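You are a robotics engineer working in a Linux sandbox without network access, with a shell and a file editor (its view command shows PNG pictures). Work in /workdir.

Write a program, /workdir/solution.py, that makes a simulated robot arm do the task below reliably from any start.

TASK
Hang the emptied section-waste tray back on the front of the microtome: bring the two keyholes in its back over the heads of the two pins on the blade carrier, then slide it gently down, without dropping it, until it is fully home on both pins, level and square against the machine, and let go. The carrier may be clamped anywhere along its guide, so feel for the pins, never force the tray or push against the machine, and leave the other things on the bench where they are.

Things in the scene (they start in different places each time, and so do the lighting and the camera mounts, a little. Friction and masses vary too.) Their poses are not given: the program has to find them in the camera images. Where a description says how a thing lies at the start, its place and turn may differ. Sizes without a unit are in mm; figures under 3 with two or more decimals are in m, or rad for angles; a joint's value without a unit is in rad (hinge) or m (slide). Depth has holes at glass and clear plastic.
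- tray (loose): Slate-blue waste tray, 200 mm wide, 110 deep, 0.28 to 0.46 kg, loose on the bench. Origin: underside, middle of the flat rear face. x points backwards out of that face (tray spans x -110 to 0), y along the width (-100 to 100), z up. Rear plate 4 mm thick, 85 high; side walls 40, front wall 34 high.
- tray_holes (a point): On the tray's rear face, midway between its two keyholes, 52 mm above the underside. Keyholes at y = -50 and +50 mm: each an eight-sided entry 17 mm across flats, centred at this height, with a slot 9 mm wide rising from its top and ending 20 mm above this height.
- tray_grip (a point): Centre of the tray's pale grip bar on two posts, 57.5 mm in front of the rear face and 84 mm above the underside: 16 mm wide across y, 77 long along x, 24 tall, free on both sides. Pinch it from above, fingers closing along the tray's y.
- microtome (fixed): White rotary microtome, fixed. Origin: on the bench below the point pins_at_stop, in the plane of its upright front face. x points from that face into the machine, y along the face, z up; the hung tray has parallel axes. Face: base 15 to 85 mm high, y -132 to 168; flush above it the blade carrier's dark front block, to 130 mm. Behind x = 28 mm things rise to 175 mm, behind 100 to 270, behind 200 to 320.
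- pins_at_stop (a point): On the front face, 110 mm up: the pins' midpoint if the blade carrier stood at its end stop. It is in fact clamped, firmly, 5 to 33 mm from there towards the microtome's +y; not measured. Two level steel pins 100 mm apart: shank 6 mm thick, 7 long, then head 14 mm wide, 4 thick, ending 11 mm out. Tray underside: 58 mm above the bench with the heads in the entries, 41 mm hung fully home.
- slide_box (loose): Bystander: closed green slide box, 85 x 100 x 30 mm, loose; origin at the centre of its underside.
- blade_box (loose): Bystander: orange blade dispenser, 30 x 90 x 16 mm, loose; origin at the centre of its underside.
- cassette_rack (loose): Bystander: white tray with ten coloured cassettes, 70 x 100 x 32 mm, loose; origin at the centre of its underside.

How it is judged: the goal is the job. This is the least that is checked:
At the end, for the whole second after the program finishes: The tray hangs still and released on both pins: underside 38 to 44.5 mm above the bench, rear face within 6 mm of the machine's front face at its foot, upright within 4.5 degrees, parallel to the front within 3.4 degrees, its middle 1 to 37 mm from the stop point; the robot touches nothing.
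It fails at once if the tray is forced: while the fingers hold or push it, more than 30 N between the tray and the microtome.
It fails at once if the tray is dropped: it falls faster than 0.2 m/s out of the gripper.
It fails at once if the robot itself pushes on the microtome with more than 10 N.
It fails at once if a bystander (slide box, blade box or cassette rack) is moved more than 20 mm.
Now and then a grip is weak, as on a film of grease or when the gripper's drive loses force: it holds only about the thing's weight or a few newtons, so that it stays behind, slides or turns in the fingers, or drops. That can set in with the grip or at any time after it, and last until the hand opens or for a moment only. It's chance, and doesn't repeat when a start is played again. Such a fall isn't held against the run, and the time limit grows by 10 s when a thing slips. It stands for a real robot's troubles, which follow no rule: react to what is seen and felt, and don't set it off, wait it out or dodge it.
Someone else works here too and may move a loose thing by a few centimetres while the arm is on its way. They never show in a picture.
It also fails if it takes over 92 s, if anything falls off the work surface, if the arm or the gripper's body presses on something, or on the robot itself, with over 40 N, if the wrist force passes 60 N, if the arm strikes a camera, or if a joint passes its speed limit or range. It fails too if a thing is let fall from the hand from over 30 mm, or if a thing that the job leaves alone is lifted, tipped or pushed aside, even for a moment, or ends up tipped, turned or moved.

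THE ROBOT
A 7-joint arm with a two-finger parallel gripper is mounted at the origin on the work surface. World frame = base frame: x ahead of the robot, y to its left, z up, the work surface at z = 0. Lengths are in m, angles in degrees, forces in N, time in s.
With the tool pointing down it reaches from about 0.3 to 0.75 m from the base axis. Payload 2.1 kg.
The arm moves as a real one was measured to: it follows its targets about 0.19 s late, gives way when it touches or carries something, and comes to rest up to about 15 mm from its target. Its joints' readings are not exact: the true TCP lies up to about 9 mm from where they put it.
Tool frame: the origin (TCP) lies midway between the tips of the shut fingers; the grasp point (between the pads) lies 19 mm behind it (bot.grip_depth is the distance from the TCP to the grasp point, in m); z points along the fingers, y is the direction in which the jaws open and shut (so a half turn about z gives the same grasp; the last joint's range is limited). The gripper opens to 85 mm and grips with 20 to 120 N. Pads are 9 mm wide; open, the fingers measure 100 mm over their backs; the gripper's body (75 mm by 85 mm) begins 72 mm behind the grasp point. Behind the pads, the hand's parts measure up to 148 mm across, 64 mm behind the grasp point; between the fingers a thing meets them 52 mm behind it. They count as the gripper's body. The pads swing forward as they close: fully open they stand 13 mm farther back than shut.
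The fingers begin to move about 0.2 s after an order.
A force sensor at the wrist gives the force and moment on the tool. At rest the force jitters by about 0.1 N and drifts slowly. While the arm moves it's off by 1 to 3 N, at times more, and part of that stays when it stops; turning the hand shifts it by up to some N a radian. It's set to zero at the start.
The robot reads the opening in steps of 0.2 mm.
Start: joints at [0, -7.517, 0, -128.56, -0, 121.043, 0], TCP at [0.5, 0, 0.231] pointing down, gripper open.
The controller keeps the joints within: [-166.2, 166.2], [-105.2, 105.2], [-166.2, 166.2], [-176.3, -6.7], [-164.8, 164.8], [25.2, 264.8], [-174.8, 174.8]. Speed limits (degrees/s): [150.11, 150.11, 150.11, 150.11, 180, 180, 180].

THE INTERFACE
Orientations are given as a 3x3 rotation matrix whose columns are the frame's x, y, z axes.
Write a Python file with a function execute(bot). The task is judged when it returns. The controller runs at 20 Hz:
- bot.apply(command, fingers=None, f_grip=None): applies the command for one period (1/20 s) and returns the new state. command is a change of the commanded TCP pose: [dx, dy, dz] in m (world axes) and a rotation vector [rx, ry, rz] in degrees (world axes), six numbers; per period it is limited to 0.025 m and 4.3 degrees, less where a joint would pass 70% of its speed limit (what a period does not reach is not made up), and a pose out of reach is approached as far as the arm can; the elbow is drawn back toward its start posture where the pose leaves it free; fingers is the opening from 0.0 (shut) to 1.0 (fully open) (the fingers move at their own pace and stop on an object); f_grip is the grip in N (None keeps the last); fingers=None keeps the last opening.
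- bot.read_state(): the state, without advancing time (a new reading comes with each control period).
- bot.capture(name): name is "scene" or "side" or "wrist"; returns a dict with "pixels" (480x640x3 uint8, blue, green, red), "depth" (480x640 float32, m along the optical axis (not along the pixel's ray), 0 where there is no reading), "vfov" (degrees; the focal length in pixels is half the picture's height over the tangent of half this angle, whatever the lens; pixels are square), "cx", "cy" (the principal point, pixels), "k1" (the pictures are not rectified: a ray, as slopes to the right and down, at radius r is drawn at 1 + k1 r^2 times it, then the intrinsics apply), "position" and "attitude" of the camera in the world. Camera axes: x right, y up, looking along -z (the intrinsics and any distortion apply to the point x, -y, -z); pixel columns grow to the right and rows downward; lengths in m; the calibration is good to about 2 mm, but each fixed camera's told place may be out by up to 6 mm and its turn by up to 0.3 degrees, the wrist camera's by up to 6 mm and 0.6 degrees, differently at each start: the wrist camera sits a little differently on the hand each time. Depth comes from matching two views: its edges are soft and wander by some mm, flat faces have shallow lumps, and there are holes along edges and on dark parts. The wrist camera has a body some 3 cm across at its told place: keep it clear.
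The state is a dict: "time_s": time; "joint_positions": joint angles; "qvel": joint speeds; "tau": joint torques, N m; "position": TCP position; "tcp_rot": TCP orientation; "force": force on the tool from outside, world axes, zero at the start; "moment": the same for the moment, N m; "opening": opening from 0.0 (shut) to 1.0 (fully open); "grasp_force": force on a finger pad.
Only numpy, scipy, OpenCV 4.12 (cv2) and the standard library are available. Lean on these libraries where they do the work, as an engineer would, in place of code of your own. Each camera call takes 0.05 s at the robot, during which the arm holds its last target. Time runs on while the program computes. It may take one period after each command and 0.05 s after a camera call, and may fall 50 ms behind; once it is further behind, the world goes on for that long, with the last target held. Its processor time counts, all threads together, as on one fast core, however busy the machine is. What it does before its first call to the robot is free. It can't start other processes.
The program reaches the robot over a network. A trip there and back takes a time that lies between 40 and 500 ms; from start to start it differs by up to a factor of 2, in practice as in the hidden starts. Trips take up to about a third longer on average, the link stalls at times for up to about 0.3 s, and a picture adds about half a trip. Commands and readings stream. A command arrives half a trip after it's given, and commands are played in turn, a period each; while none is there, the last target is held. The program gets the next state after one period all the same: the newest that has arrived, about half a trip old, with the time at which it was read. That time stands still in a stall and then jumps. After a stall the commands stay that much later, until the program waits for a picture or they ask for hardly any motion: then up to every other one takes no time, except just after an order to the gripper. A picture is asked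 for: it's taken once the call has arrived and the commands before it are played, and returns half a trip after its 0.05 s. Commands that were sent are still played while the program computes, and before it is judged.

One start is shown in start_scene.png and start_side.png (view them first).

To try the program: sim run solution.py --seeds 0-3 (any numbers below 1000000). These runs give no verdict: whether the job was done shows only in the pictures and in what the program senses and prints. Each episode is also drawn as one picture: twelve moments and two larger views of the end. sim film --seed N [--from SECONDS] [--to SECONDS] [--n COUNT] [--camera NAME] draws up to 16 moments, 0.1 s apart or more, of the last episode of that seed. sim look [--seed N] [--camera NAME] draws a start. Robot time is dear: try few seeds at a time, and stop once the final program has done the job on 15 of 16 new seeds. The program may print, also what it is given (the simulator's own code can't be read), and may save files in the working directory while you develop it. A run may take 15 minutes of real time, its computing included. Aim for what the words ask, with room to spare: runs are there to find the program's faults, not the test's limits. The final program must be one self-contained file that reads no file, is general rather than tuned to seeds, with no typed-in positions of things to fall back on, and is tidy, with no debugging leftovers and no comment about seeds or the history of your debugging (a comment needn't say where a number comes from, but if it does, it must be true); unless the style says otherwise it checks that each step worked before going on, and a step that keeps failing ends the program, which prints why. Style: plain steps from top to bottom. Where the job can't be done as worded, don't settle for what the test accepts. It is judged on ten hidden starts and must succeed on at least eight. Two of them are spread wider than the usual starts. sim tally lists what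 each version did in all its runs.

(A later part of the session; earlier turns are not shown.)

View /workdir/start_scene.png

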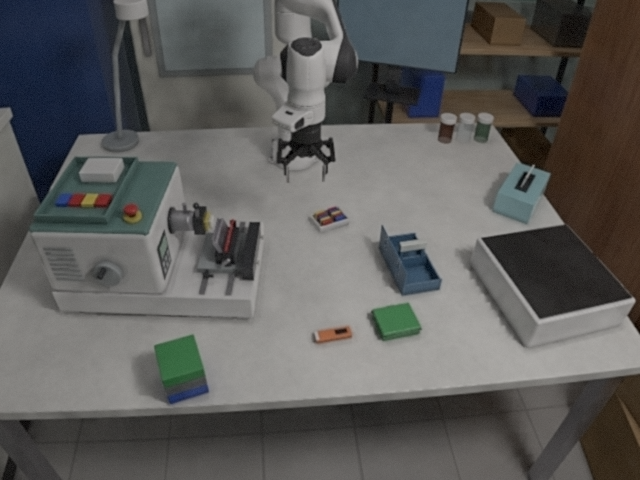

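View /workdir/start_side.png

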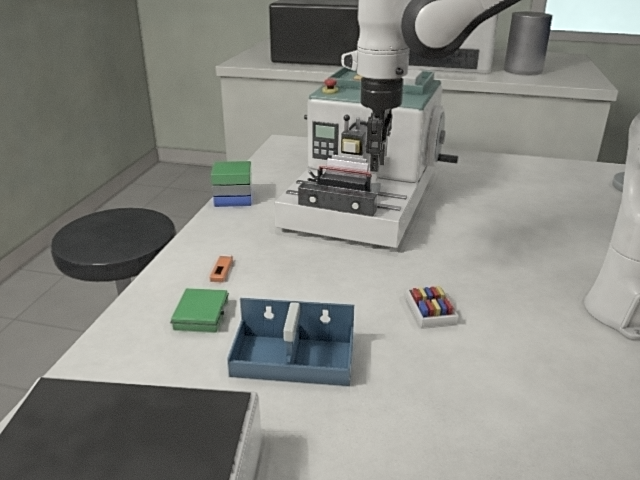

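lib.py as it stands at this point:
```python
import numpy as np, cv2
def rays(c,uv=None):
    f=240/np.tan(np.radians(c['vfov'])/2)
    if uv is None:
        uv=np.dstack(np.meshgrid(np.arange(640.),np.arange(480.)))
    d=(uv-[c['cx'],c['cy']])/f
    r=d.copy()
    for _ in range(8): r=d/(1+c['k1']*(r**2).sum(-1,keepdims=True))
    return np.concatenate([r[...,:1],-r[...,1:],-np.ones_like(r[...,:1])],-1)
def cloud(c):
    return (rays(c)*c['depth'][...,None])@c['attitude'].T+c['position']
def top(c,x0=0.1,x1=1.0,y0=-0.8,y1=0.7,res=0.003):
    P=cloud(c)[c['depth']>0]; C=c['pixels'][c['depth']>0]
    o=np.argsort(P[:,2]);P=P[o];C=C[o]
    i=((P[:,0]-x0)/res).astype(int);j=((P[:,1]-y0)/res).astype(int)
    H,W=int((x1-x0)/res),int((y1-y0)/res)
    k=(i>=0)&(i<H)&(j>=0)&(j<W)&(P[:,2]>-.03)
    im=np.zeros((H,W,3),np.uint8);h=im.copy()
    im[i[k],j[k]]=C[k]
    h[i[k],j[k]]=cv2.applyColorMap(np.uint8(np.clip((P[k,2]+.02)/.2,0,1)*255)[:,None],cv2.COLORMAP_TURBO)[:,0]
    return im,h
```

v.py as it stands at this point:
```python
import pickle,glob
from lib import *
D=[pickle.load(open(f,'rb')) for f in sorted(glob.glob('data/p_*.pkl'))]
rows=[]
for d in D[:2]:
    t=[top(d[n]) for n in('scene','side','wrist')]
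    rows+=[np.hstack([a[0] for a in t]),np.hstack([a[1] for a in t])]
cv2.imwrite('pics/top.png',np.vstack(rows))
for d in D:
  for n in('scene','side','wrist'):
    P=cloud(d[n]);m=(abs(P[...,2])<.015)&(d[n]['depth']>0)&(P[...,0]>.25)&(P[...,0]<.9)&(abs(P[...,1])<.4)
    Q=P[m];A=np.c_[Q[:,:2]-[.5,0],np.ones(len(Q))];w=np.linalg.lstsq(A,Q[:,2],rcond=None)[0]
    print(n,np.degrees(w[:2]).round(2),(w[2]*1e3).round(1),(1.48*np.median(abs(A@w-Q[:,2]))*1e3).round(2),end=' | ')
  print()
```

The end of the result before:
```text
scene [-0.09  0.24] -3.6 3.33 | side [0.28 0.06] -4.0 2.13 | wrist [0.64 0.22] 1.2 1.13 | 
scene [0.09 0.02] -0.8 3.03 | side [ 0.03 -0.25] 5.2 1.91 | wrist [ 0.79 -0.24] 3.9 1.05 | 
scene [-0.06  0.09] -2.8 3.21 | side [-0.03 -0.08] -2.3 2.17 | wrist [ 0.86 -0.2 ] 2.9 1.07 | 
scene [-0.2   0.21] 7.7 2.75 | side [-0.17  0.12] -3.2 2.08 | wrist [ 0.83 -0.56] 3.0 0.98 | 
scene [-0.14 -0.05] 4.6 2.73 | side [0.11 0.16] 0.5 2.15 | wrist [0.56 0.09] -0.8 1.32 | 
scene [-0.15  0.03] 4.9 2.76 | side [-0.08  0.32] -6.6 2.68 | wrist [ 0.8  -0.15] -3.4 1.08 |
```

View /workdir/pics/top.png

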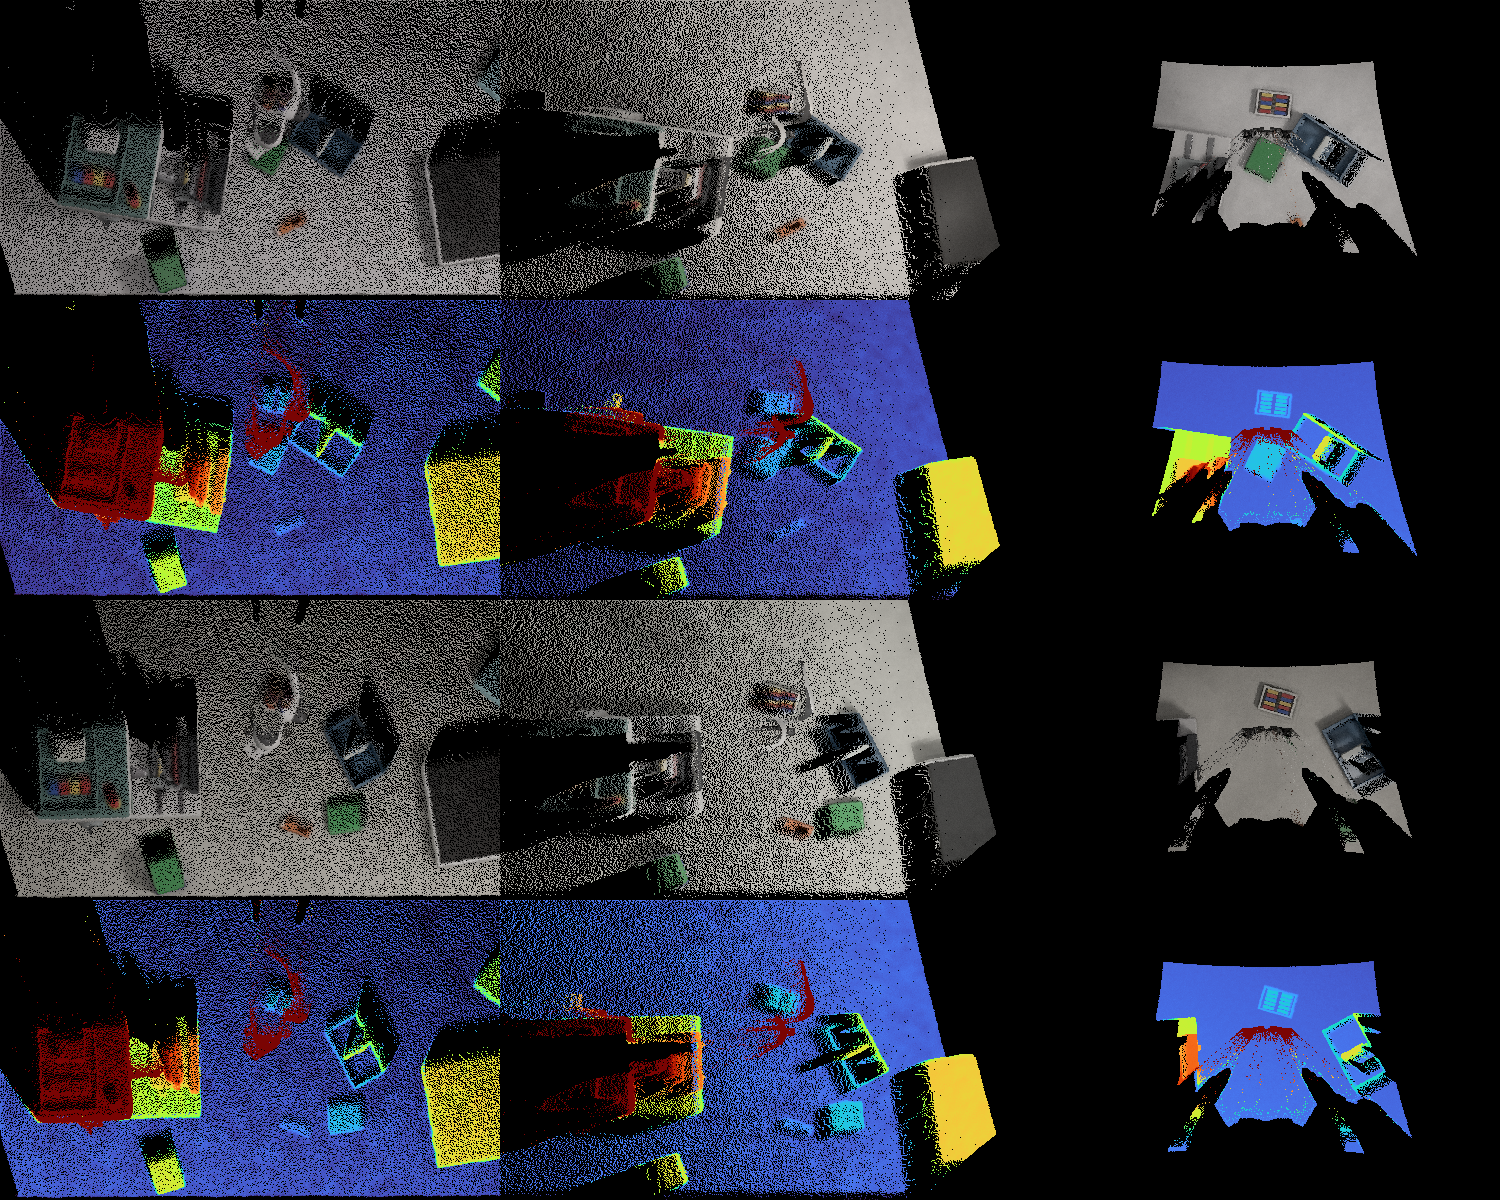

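```bash
cd /workdir; cat > coarse.py <<'E'
from lib import *
from scipy.optimize import least_squares
from scipy.spatial.transform import Rotation as Rot
from scipy import ndimage
def rz(a): return Rot.from_euler('z',a,degrees=True).as_matrix()
def points(c):
    P=cloud(c);ok=(c['depth']>0)&(np.hypot(P[...,0],P[...,1])<1.15)&(P[...,0]>.15)&(abs(P[...,2]-.15)<.2)
    P=P[ok];C=c['pixels'][ok].astype(float)
    P[:,2]-=np.median(P[abs(P[:,2])<.02,2])
    return P,C
def biggest(P,res=.01):
    ij=((P[:,:2]-P[:,:2].min(0))/res).astype(int)
    g=np.zeros(ij.max(0)+1,bool);g[ij[:,0],ij[:,1]]=1
    l,n=ndimage.label(g,np.ones((3,3)))
    return l[ij[:,0],ij[:,1]]==1+np.argmax(np.bincount(l.ravel())[1:])
def blue(C):
    b,g,r=C[...,0],C[...,1],C[...,2]
    return (b>1.2*r+3)&(b>1.08*g)&(g>1.1*r)
BOX=np.array([[-4,0,-100,100,0,85],[-110,0,-100,100,0,3],[-110,0,-100,-97,0,40],[-110,0,97,100,0,40],[-110,-107,-100,100,0,34],[-110,0,-2,2,0,40]])/1e3
def sd(Q):
    c=(BOX[:,::2]+BOX[:,1::2])/2;h=(BOX[:,1::2]-BOX[:,::2])/2
    return np.linalg.norm(np.maximum(abs(Q[:,None]-c)-h,0),axis=2).min(1)
def tray(P,C):
    Q=P[blue(C)&(P[:,2]<.1)&(np.hypot(P[:,0],P[:,1])<.85)];Q=Q[biggest(Q)];Q=Q[::max(1,len(Q)//400)]
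    (cx,cy),(w,h),a=cv2.minAreaRect(np.float32(Q[:,:2]))
    out=[]
    for k in range(4):
        y=a+90*k;o=np.r_[cx,cy,0]+rz(y)@[.055,0,0]
        r=least_squares(lambda v:sd((Q-[v[0],v[1],0])@rz(v[2])),[o[0],o[1],y],loss='soft_l1',f_scale=.004,x_scale=[.01,.01,5],max_nfev=12)
        out.append((r.cost,r.x))
    out.sort(key=lambda t:t[0]);print([round(o[0]*1e3,2) for o in out])
    return out[0][1]
def machine(P,C,Ps,Cs):
    T=P[(P[:,2]>.2)&(P[:,2]<.33)];body=T[biggest(T)][:,:2].mean(0)
    F=Ps[(Ps[:,2]>.028)&(Ps[:,2]<.072)&(np.linalg.norm(Ps[:,:2]-body,axis=1)<.5)&(np.ptp(Cs,axis=1)<.25*Cs.max(1))][:,:2]
    best=(0,)
    for a in np.arange(0,360,1.):
        d=(body-F)@rz(a)[:2,0];h,e=np.histogram(d,np.arange(.25,.45,.004));h=h[1:]+h[:-1]
        if h.max()>best[0]:best=(h.max(),a,e[h.argmax()+1])
    _,a,d=best;n=rz(a)[:2,0];I=F[abs((body-F)@n-d)<.007]
    t=np.linalg.svd(I-I.mean(0),full_matrices=False)[2][1];n=t*np.sign(t@n);a=np.degrees(np.arctan2(n[1],n[0]));R=rz(a)[:2,:2]
    L=I@R;lo,hi=np.percentile(L[:,1],[1,99]);print(best,hi-lo)
    return np.r_[R@[np.median(L[:,0]),(lo+hi)/2-.018],a]
if __name__=='__main__':
    import pickle,glob
    for f in sorted(glob.glob('data/p_*.pkl')):
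        d=pickle.load(open(f,'rb'));a,b=points(d['scene']),points(d['side'])
        P=np.vstack([a[0],b[0]]);C=np.vstack([a[1],b[1]])
        print(tray(P,C).round(3),machine(P,C,*b).round(3))
E
time python3 coarse.py
```

```text
[np.float64(3.17), np.float64(3.17), np.float64(13.04), np.float64(27.46)]
(np.int64(1607), np.float64(261.0), np.float64(0.30200000000000005)) 0.290391801686792
[  0.492   0.206 145.879] [  0.639  -0.122 -98.608]
[np.float64(1.69), np.float64(15.51), np.float64(23.98), np.float64(24.64)]
(np.int64(1580), np.float64(272.0), np.float64(0.31000000000000005)) 0.27962602131499786
[  0.528   0.32  117.551] [  0.573  -0.201 -88.234]
[np.float64(2.02), np.float64(14.12), np.float64(24.57), np.float64(24.76)]
(np.int64(1959), np.float64(280.0), np.float64(0.31400000000000006)) 0.2843619130302886
[  0.532   0.216 145.502] [ 5.9000e-01 -6.0000e-02 -7.9258e+01]
[np.float64(1.95), np.float64(1.95), np.float64(9.58), np.float64(9.58)]
(np.int64(1624), np.float64(260.0), np.float64(0.30600000000000005)) 0.4385716059887741
[7.04000e-01 9.70000e-02 3.44952e+02] [  0.646  -0.225 -99.923]
[np.float64(3.74), np.float64(3.74), np.float64(5.41), np.float64(5.41)]
(np.int64(2057), np.float64(265.0), np.float64(0.30600000000000005)) 0.28494078217412383
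[ 0.563  0.317 33.129] [ 4.6700e-01 -8.2000e-02 -9.4736e+01]
[np.float64(2.07), np.float64(7.9), np.float64(9.87), np.float64(16.93)]
(np.int64(1792), np.float64(260.0), np.float64(0.30200000000000005)) 0.28823101650118294
[  0.522   0.293 242.266] [  0.53   -0.152 -99.919]

real	0m5.148s
user	0m3.627s
sys	0m1.797s
```

```bash
cd /workdir; cat > mk.sh <<'E'
#!/bin/bash
# concatenates helper files into one runnable program
out=$1; shift; : > $out
for f in "$@"; do sed -e '/^if __name__/,$d' -e '/^from lib import/d' -e '/^from coarse import/d' $f >> $out; done
E
chmod +x mk.sh
cat > ex1.py <<'E'
import pickle
def down(yaw): return rz(yaw)@np.diag([1.,-1,-1])
def execute(bot):
    log=[];caps={}
    S=dict(p=np.array([.5,0,.231]),yaw=0.,s=bot.read_state(),n=0)
    def step(dp=np.zeros(3),dy=0,**k):
        S['p']=S['p']+dp;S['yaw']+=dy
        S['s']=bot.apply(np.r_[dp,0,0,dy],**k);log.append((S['p'].copy(),S['yaw'],S['s']))
    def wait(t,**k):
        for _ in range(int(t*20)):step(**k)
    def move(p,yaw,v=.2):
        d=np.array(p)-S['p'];dy=yaw-S['yaw'];n=int(20*max(np.linalg.norm(d)/v,abs(dy)/50,.3))+1
        w=np.diff((1-np.cos(np.linspace(0,np.pi,n+1)))/2)
        for a in w:step(d*a,dy*a)
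    def cap(name,cams=('wrist',)):
        for c in cams: caps[name+'_'+c]=(bot.capture(c),bot.read_state(),len(log))
        s=S['s'];print(name,round(s['time_s'],2),((s['position']-S['p'])*1e3).round(1),Rot.from_matrix(s['tcp_rot']@down(S['yaw']).T).as_rotvec(degrees=True).round(2),s['force'].round(2),s['moment'].round(3),s['joint_positions'].round(0),round(s['opening'],3))
    def fix(p):
        for _ in range(2):
            wait(1);move(S['p']+p-S['s']['position'],S['yaw'])
        wait(1)
    a,b=points(bot.capture('scene')),points(bot.capture('side'))
    P=np.vstack([a[0],b[0]]);C=np.vstack([a[1],b[1]])
    t=tray(P,C);m=machine(P,C,*b);print(t,m)
    g=np.r_[t[:2],0]+rz(t[2])@[-.05,0,0];yaw=(t[2]+360)%360-180
    move(g+[0,0,.2],yaw);wait(1);cap('a200')
    move(g+[0,0,.13],yaw);fix(g+[0,0,.13]);cap('a130')
    move(S['p']-[0,0,.064],yaw,.08);fix(g+[0,0,.066]);cap('a66')
    wait(1.5,fingers=0.,f_grip=100);cap('closed')
    move(S['p']+[0,0,.07],yaw,.08);wait(1);cap('lift')
    R=rz(m[2]);o=np.r_[m[:2],0];my=m[2]+180
    at=lambda d,z=.058:o+R@[-d-.05,.019,z+.066]
    move(at(.1,.07),my);wait(1);cap('m100')
    move(at(.06),my,.06);fix(at(.06));cap('m60')
    move(S['p']+R@[.02,0,0],my,.06);fix(at(.04));cap('m40',('wrist','side'))
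    move(S['p']+R@[.015,0,0],my,.06);fix(at(.025));cap('m25',('wrist','side'))
    for ax in (1,2,0):
        for sg,n in((-1,60),(1,60)):
            for _ in range(n):step(R[:,ax]*sg*.00015)
            wait(.7)
    cap('end')
    pickle.dump((log,caps,t,m),open('data/ex1.pkl','wb'))
E
./mk.sh run.py lib.py coarse.py ex1.py; sim run run.py --seeds 1
```

```text
seed 1: ran (57.79 s, 0.58 s of it while the program computed)
  peaks (forces smoothed over 0.04 s; joint_speed as a share of its limit): {'wrist_N': 3.99, 'joint_speed': 0.46}
  printed:
    [np.float64(1.46), np.float64(13.68), np.float64(24.31), np.float64(24.52)]
    (np.int64(2002), np.float64(280.0), np.float64(0.31400000000000006)) 0.2864022847780964
    [  0.53149952   0.21608176 145.67370952] [ 5.91092576e-01 -5.94743951e-02 -7.96503009e+01]
    a200 2.73 [-3.2 -0.2 -4.2] [0.76 0.05 0.59] [-2.82 -0.79 -0.16] [-0.013 -0.03  -0.04 ] [  12.   11.    6. -111.   -1.  122.   52.] 1.0
    a130 7.08 [ 2.8 -0.5 -8. ] [0.07 0.2  0.54] [-2.69 -0.78  0.28] [-0.011 -0.017 -0.046] [  16.   17.    2. -113.   -1.  130.   52.] 1.0
    a66 11.87 [-6.3 -4.  -0.9] [-0.25  0.81  0.63] [-2.54 -0.89  0.02] [-0.009 -0.033 -0.044] [  17.   23.    1. -115.   -1.  137.   52.] 1.0
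    closed 13.61 [-5.3 -3.8 -0.2] [-0.23  0.68  0.63] [-2.89 -1.25  0.3 ] [ 0.153 -0.024 -0.02 ] [  17.   23.    1. -115.   -1.  137.   52.] 0.148
    lift 15.75 [  1.   -2.2 -11.9] [-0.15 -0.    0.64] [-2.72 -0.92 -3.36] [ 0.009 -0.028 -0.033] [  17.   18.    1. -113.   -1.  130.   52.] 0.148
    m100 19.69 [  2.7   2.  -12.9] [ 0.42  1.   -1.05] [ 0.49  7.02 -3.  ] [-0.1   -0.035 -0.007] [   3.   16.    6. -115.   -2.  130.  -89.] 0.148
    m60 24.33 [ -2.7  -3.2 -13.1] [-0.75  0.41 -0.54] [ 0.54  7.44 -3.28] [-0.061 -0.026 -0.01 ] [   4.   16.    2. -115.   -2.  131.  -94.] 0.148
    m40 28.63 [  0.9  -4.  -11.4] [-0.94  0.27 -0.65] [ 0.55  7.52 -3.25] [-0.042 -0.003  0.002] [   3.   16.    0. -115.   -1.  131.  -95.] 0.148
    m25 33.17 [ -1.1  -1.4 -11. ] [-0.95  0.29 -0.6 ] [ 0.46  7.41 -3.03] [-0.038 -0.019  0.004] [   2.   16.   -0. -115.   -1.  131.  -97.] 0.148
    end 55.86 [ -3.   -0.6 -14. ] [-0.86  0.63 -0.42] [ 0.53  7.59 -3.19] [-0.029 -0.02  -0.001] [   2.   16.    0. -115.   -1.  131.  -97.] 0.148
seed 1 drawn, picture: /workdir/pics/film_7_1.png
1 run
```

```bash
cd /workdir; cat > v.py <<'E'
import pickle
from lib import *
log,caps,t,m=pickle.load(open('data/ex1.pkl','rb'))
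n=['a200','a130','a66','lift','m100','m60']
im=[caps[k+'_wrist'][0]['pixels'] for k in n]
cv2.imwrite('pics/a.png',np.vstack([np.hstack(im[:3]),np.hstack(im[3:6])]))
c=caps['m25_wrist'][0]
cv2.imwrite('pics/b.png',cv2.resize(c['pixels'],None,fx=2.5,fy=2.5,interpolation=cv2.INTER_CUBIC))
def plot(series,fn,W=1800,H=300):
    out=[]
    for ss in series:
        im=np.full((H,W,3),255,np.uint8);lo=min(s[1].min() for s in ss);hi=max(s[1].max() for s in ss);t0=ss[0][0][0];t1=ss[0][0][-1]
        for k in range(int(t0)+1,int(t1)+1):
            x=int((k-t0)/(t1-t0)*W);cv2.line(im,(x,0),(x,H),(225,225,225));cv2.putText(im,str(k),(x,H-3),0,.35,(0,0,0))
        for (t,v),col in zip(ss,[(0,0,255),(0,160,0),(255,0,0),(0,0,0)]):
            cv2.polylines(im,[np.int32(np.c_[(t-t0)/(t1-t0)*W,H-10-(v-lo)/(hi-lo+1e-9)*(H-20)])],False,col)
        cv2.putText(im,f'{lo:.2f}..{hi:.2f}',(5,15),0,.5,(0,0,0));cv2.line(im,(0,H-1),(W,H-1),(0,0,0));out.append(im)
    cv2.imwrite(fn,np.vstack(out))
i0=caps['m60_wrist'][2]-90
L=log[i0:];T=np.array([l[2]['time_s'] for l in L]);C=np.array([l[0] for l in L])*1e3;P=np.array([l[2]['position'] for l in L])*1e3;F=np.array([l[2]['force'] for l in L])
plot([[(T,C[:,k]),(T,P[:,k])] for k in range(3)]+[[(T,F[:,k]-F[0,k]) for k in range(3)]],'pics/c.png')
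E
python3 v.py
```

View /workdir/pics/a.png

View /workdir/pics/b.png

View /workdir/pics/c.png

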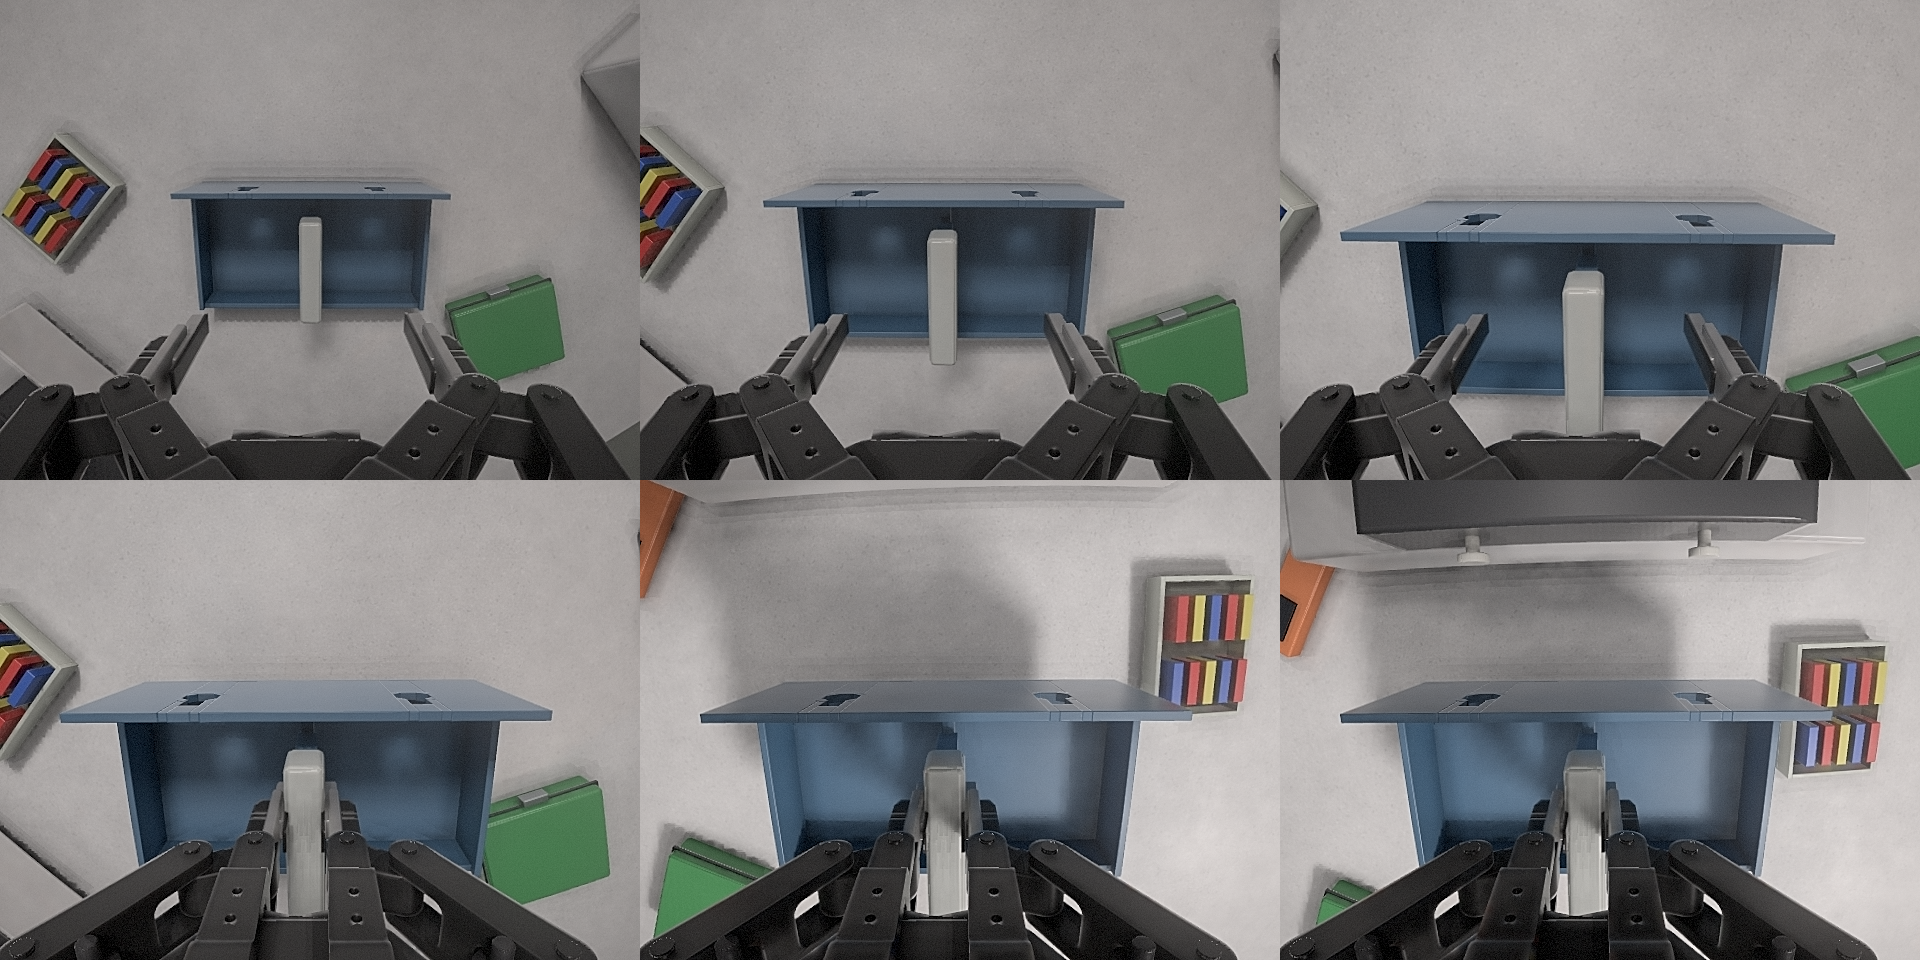

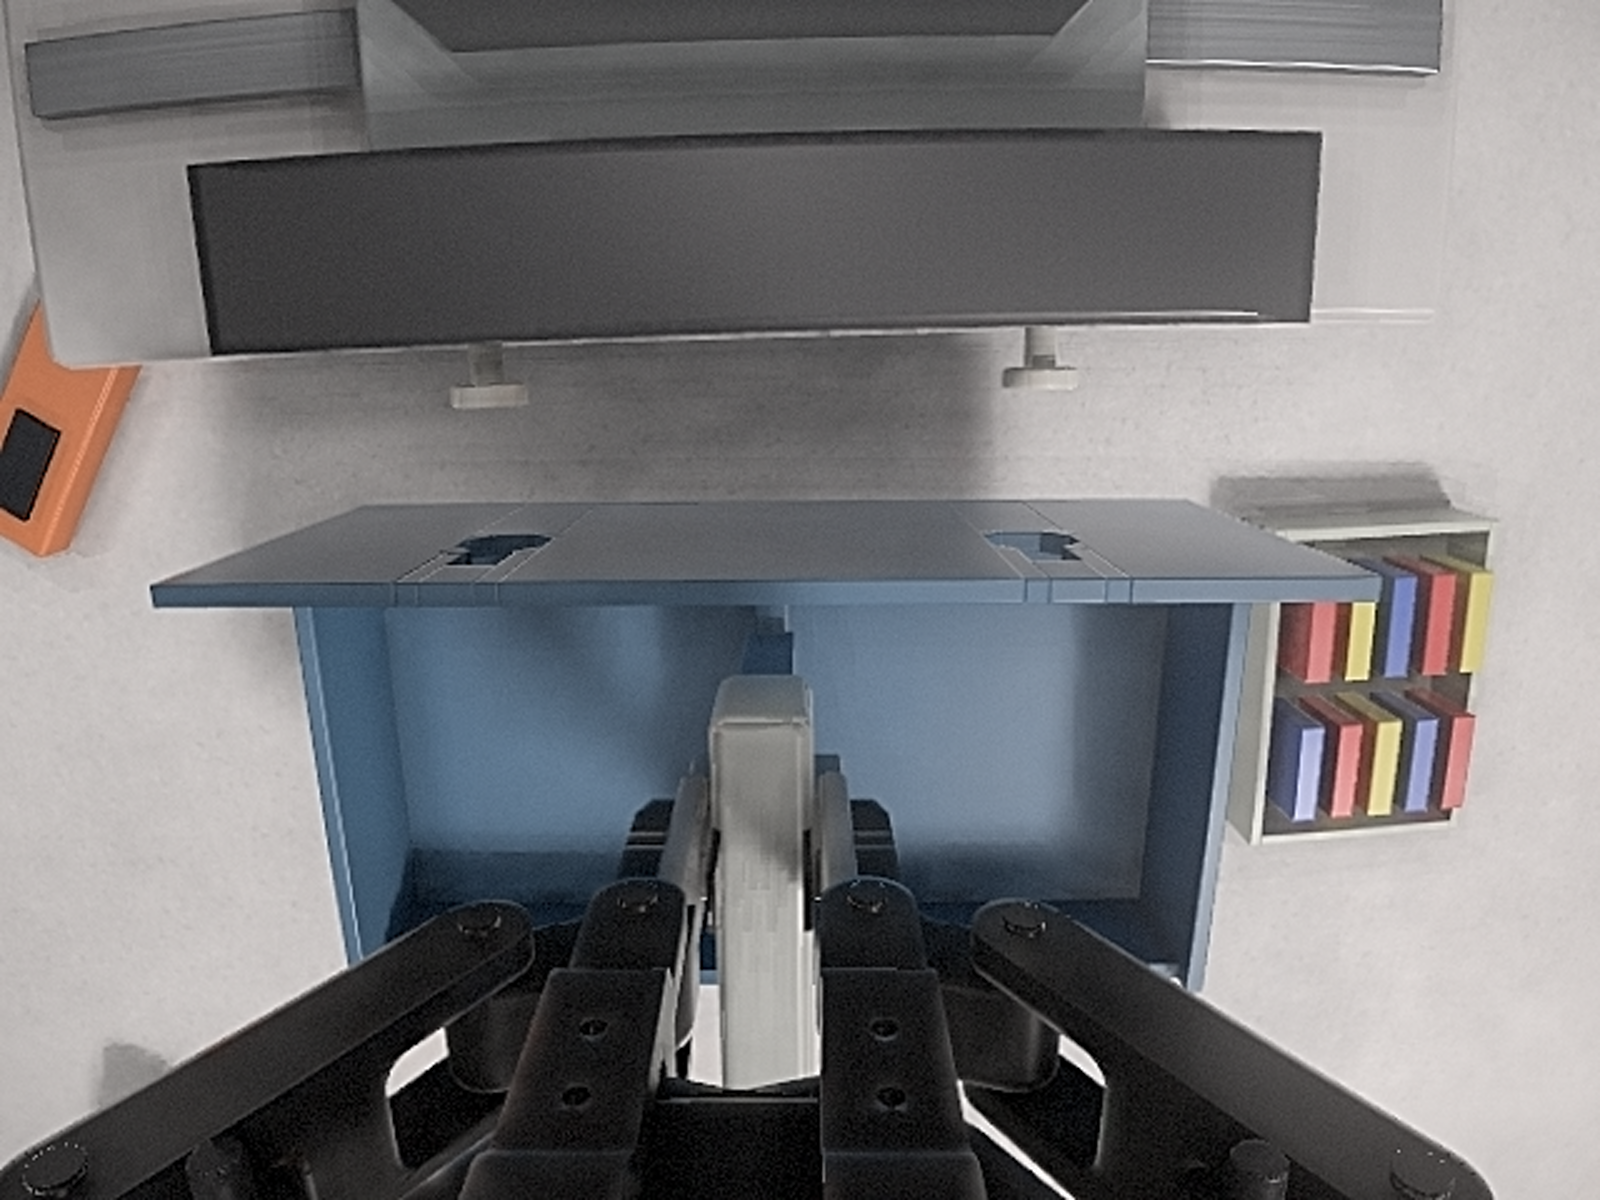

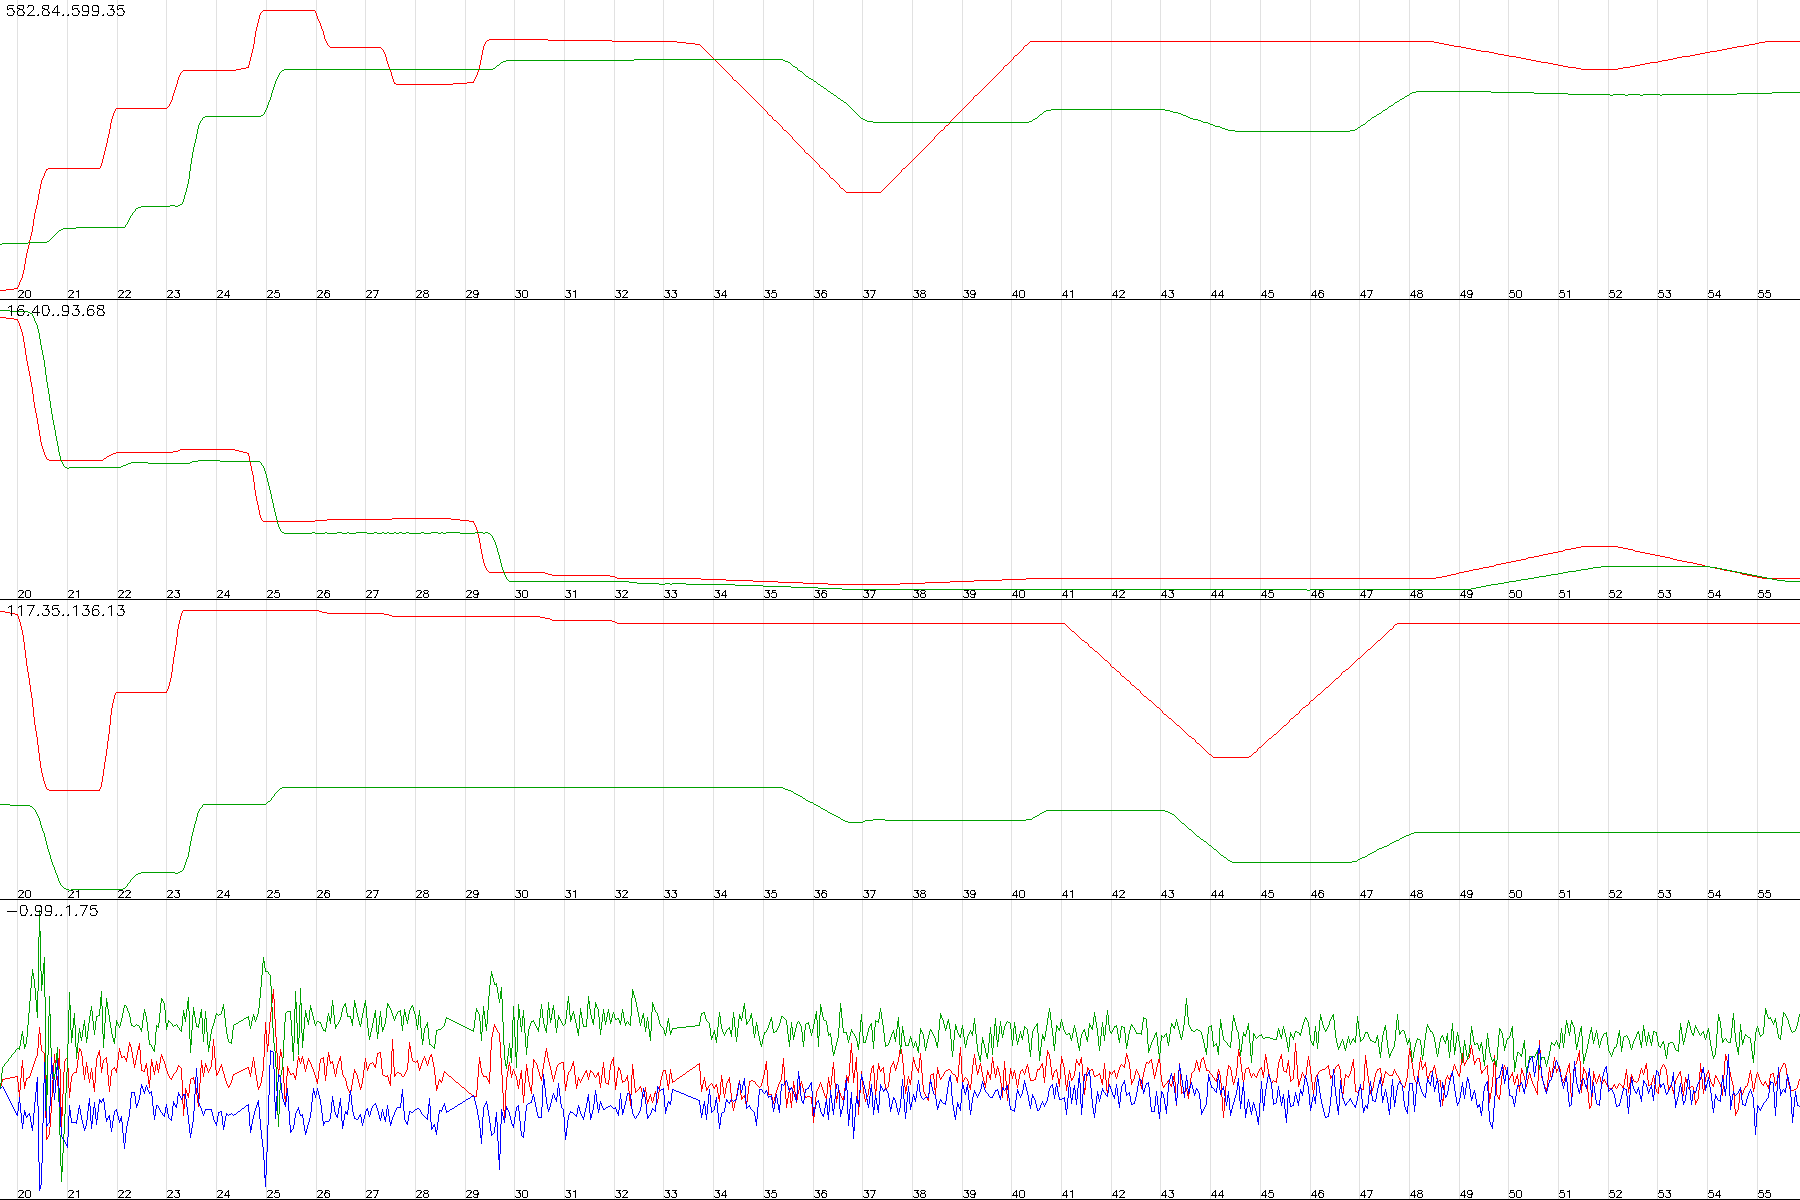

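```bash
cd /workdir; cat > kin.py <<'E'
import numpy as np,cv2
from scipy.spatial.transform import Rotation as Rot
DH=[(0,.333,0),(0,0,-90),(0,.316,90),(.0825,0,90),(-.0825,.384,-90),(0,0,90),(.088,0,90)]
def frames(q):
    T=np.eye(4);out=[]
    for (a,d,al),t in zip(DH,np.radians(q)):
        ca,sa=np.cos(np.radians(al)),np.sin(np.radians(al));c,s=np.cos(t),np.sin(t)
        T=T@np.array([[c,-s,0,a],[s*ca,c*ca,-sa,-d*sa],[s*sa,c*sa,ca,d*ca],[0,0,0,1]]);out.append(T)
    return out
def jac(q,p):
    return np.array([np.r_[np.cross(T[:3,2],p-T[:3,3]),T[:3,2]] for T in frames(q)]).T
def plot(series,fn,W=1800,H=200):
    out=[]
    for ss in series:
        im=np.full((H,W,3),255,np.uint8);lo=min(s[1].min() for s in ss);hi=max(s[1].max() for s in ss);t0=ss[0][0][0];t1=ss[0][0][-1]
        for k in range(int(t0)+1,int(t1)+1):
            x=int((k-t0)/(t1-t0)*W);cv2.line(im,(x,0),(x,H),(225,225,225));cv2.putText(im,str(k),(x,H-3),0,.35,(0,0,0))
        y=int(H-10-(0-lo)/(hi-lo+1e-9)*(H-20));cv2.line(im,(0,y),(W,y),(190,190,190))
        for (t,v),col in zip(ss,[(0,0,255),(0,160,0),(255,0,0),(0,0,0)]):
            cv2.polylines(im,[np.int32(np.c_[(t-t0)/(t1-t0)*W,H-10-(v-lo)/(hi-lo+1e-9)*(H-20)])],False,col)
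        cv2.putText(im,f'{lo:.2f}..{hi:.2f}',(5,15),0,.5,(0,0,0));cv2.line(im,(0,H-1),(W,H-1),(0,0,0));out.append(im)
    cv2.imwrite(fn,np.vstack(out))
E
cat > v.py <<'E'
import pickle
from kin import *
log,caps,t,m=pickle.load(open('data/ex1.pkl','rb'))
for l in log[::300]:
    s=l[2];T=frames(s['joint_positions'])[-1];print(T[:3,:3].T@(s['position']-T[:3,3]),Rot.from_matrix(T[:3,:3].T@s['tcp_rot']).as_rotvec(degrees=True))
i0=caps['m60_wrist'][2]-90
L=log[i0:];T=np.array([l[2]['time_s'] for l in L]);Q=np.array([l[2]['joint_positions'] for l in L]);U=np.array([l[2]['tau'] for l in L])
plot([[(T,(Q[:,k]-Q[-1,k]).clip(-1,1)),(T,(U[:,k]-U[-1,k]).clip(-2,2))] for k in range(7)],'pics/c.png')
print(np.diff(T).round(3)[:100])
E
python3 v.py
```

View /workdir/pics/c.png

```text
[ 3.98883862e-17 -7.13589359e-16  2.98426000e-01] [ 1.01937910e-13  8.33484142e-19 -5.51718676e-16]
[-3.44336897e-16 -4.72647906e-16  2.98426000e-01] [ 8.50507018e-14 -5.25832300e-14  2.05332367e-14]
[5.39839390e-16 3.23862918e-16 2.98426000e-01] [-2.04733039e-14  9.82419320e-14  2.55622505e-14]
[ 6.03853255e-16 -4.64692542e-17  2.98426000e-01] [-6.50974960e-15  1.00425902e-13  1.83036484e-14]
[0.05  0.3   0.05  0.05  0.05  0.042 0.058 0.05  0.05  0.05  0.042 0.05
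 0.05  0.05  0.058 0.042 0.05  0.058 0.05  0.042 0.05  0.058 0.05  0.042
 0.058 0.042 0.058 0.042 0.058 0.042 0.05  0.05  0.05  0.05  0.058 0.05
 0.042 0.058 0.05  0.05  0.05  0.042 0.058 0.042 0.058 0.05  0.05  0.05
 0.05  0.05  0.05  0.05  0.05  0.05  0.05  0.05  0.05  0.05  0.042 0.058
 0.05  0.042 0.058 0.05  0.042 0.058 0.042 0.058 0.042 0.05  0.05  0.05
 0.058 0.05  0.05  0.05  0.05  0.042 0.05  0.058 0.05  0.05  0.05  0.05
 0.05  0.05  0.05  0.05  0.042 0.3   0.058 0.042 0.058 0.05  0.05  0.05
 0.05  0.042 0.05  0.058]
```

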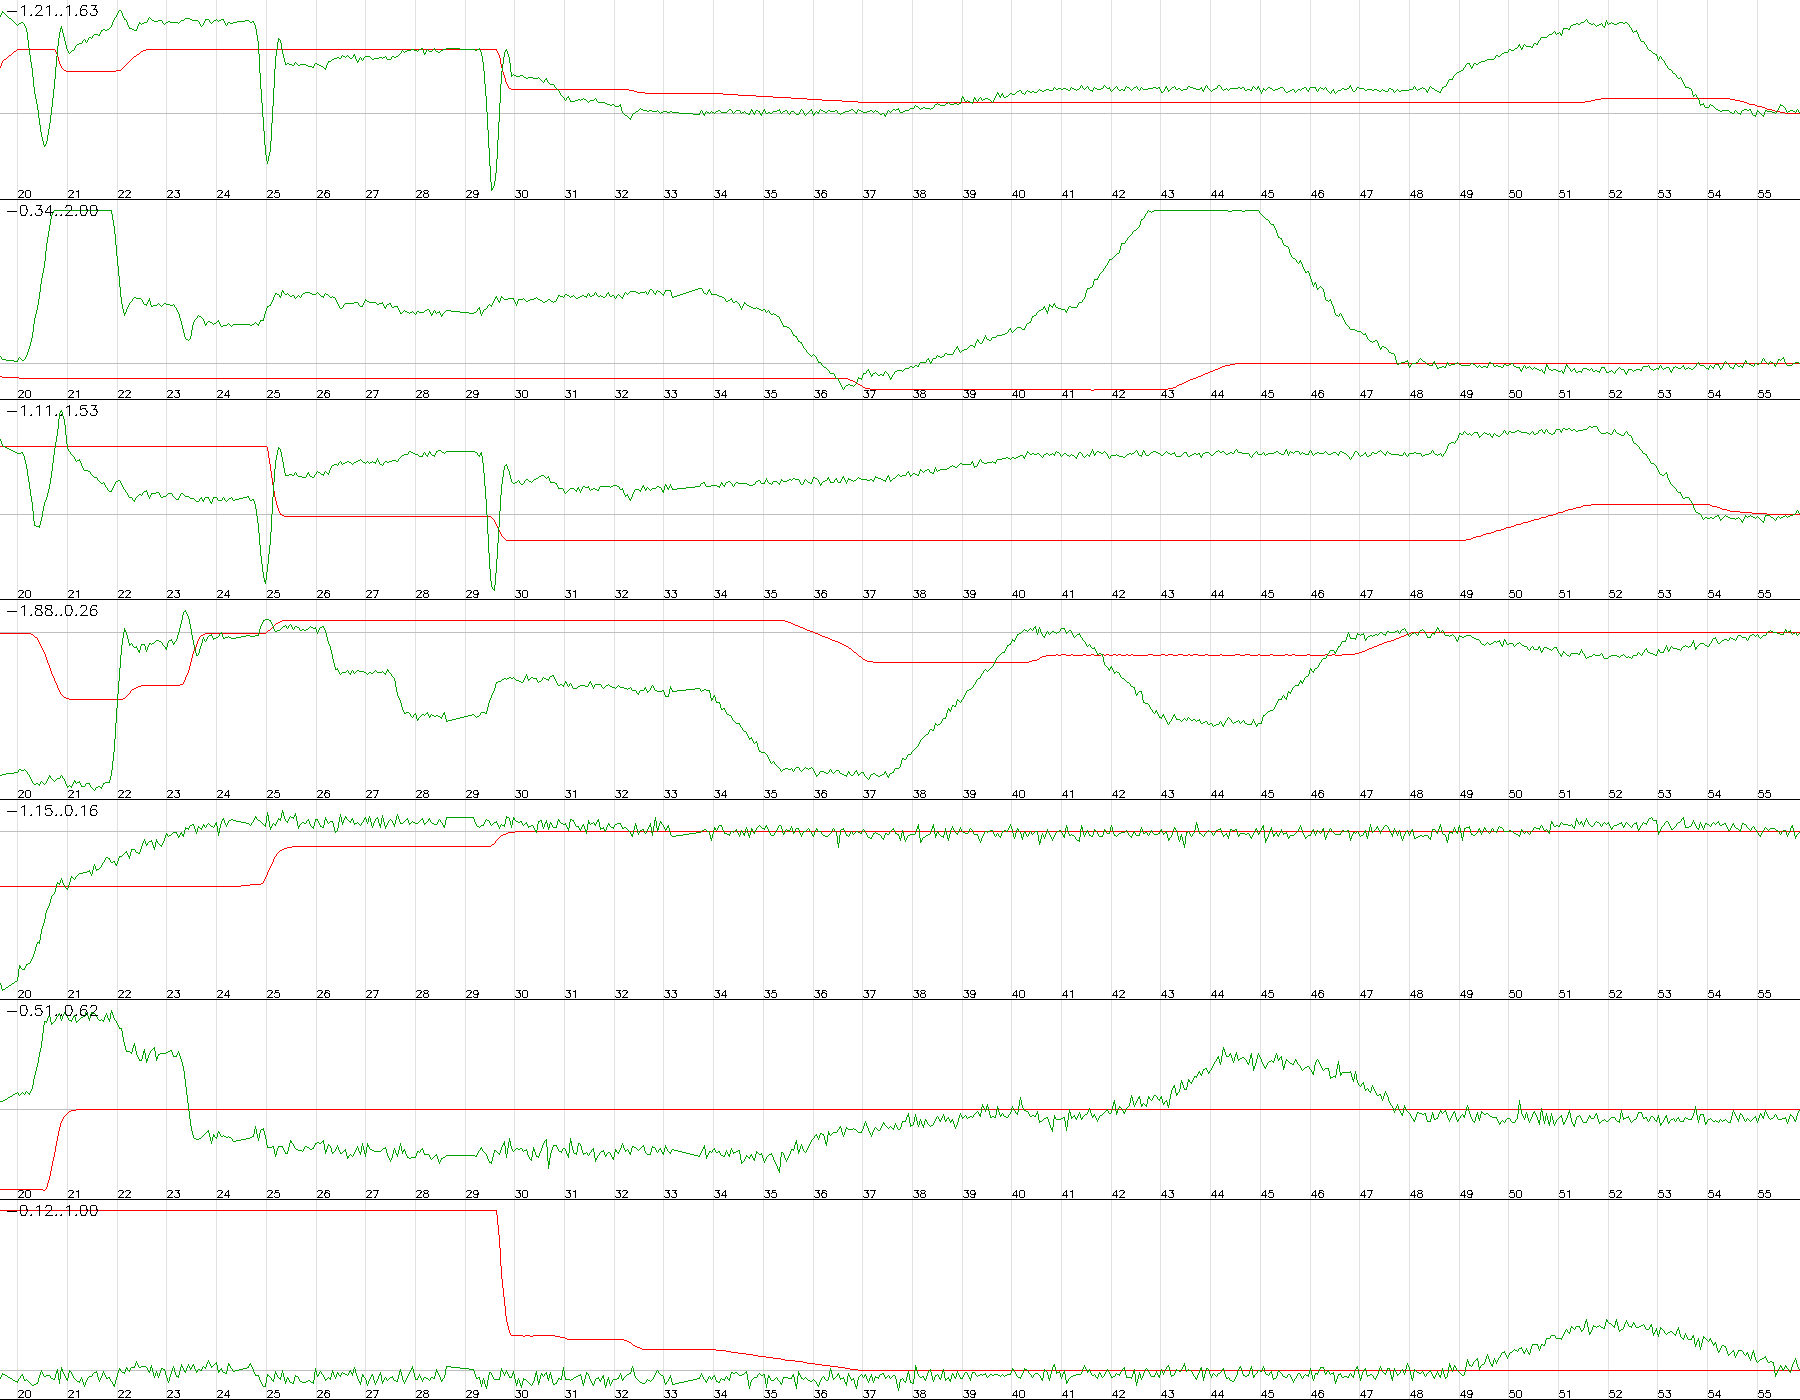

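```bash
cd /workdir; cat > v.py <<'E'
import pickle
from kin import *
from coarse import rz
np.set_printoptions(suppress=True,precision=2,linewidth=150)
log,caps,t,m=pickle.load(open('data/ex1.pkl','rb'))
i0=caps['m25_wrist'][2]
for lag in (3,4,5,6,7):
  E=[];U=[];Q=[]
  for i in range(i0+10,len(log)):
    s=log[i][2];p,y,_=log[i-lag]
    E.append(np.r_[p-s['position'],Rot.from_matrix(rz(y)@np.diag([1,-1,-1])@s['tcp_rot'].T).as_rotvec()]);U.append(s['tau']);Q.append(s['joint_positions'])
  E=np.array(E);U=np.array(U);Q=np.array(Q);E-=E.mean(0);U-=U.mean(0)
  J=jac(Q[0],s['position']);Ji=np.linalg.pinv(J)
  W=np.linalg.lstsq(np.c_[E[:,:3],E[:,3:5]],U,rcond=None)[0];print(lag,(U-E[:,:5]@W).std(0))
  if lag==5:print(W.T);print(J.T);print(Ji)
  for j in (1,3,5):
    for back in (0,.19):
      Jb=jac(Q[0],s['position']+[0,0,back]);Eb=E@Ji.T@Jb.T
      A=np.c_[Eb[:,:3]@Jb[:3,j],E[:,3:]@J[3:,j],E@Ji[j]];w=np.linalg.lstsq(A,U[:,j],rcond=None)[0]
      if lag==5:print(j,back,w,(U[:,j]-A@w).std())
E
python3 v.py
```

```text
3 [0.04 0.07 0.04 0.04 0.03 0.03 0.03]
4 [0.03 0.07 0.03 0.03 0.03 0.03 0.03]
5 [0.04 0.09 0.03 0.03 0.03 0.03 0.03]
[[  -6.63  261.52   -0.24 -130.62   -1.87]
 [  78.09   -0.26 -276.14   39.34   41.15]
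 [  -7.18  261.88    1.76  158.49    2.68]
 [ 208.46    3.69  189.28   -4.5    43.23]
 [  -0.93    2.99   -0.93  -22.94   -0.21]
 [  11.51    2.51  -21.86    0.    -41.76]
 [  -2.26   27.54   -0.93  -91.99   -3.18]]
[[-0.02  0.59  0.    0.    0.    1.  ]
 [-0.21 -0.01 -0.59 -0.04  1.    0.  ]
 [-0.02  0.63 -0.    0.28  0.01  0.96]
 [ 0.49  0.02  0.43  0.04 -1.    0.  ]
 [-0.01  0.17 -0.    0.75  0.03 -0.66]
 [ 0.3   0.02  0.08  0.05 -1.    0.02]
 [ 0.    0.   -0.   -0.01 -0.02 -1.  ]]
[[-0.05  1.13  0.   -0.57 -0.02 -0.11]
 [ 2.68  0.1  -1.49 -0.03  0.68 -0.01]
 [-0.01  0.56  0.01  0.2   0.02  0.12]
 [ 3.98  0.15  0.7  -0.05  1.26 -0.02]
 [ 0.04 -0.19  0.02  1.24  0.07 -0.05]
 [-1.3  -0.08 -2.19  0.07 -1.58  0.02]
 [-0.1   1.8  -0.04 -1.19 -0.08 -0.96]]
1 0 [345.13   0.64  54.68] 0.09327370274066527
1 0.19 [404.86  18.74  30.69] 0.09306905426198762
3 0 [448.12 -47.59  -3.18] 0.03282170463722315
3 0.19 [407.16   6.7   21.28] 0.03284454318354472
5 0 [97.83 20.78 13.18] 0.029545713818812918
5 0.19 [397.95  11.03  24.72] 0.029556391232143337
6 [0.04 0.1  0.04 0.04 0.03 0.03 0.03]
7 [0.05 0.12 0.05 0.04 0.03 0.03 0.03]
```

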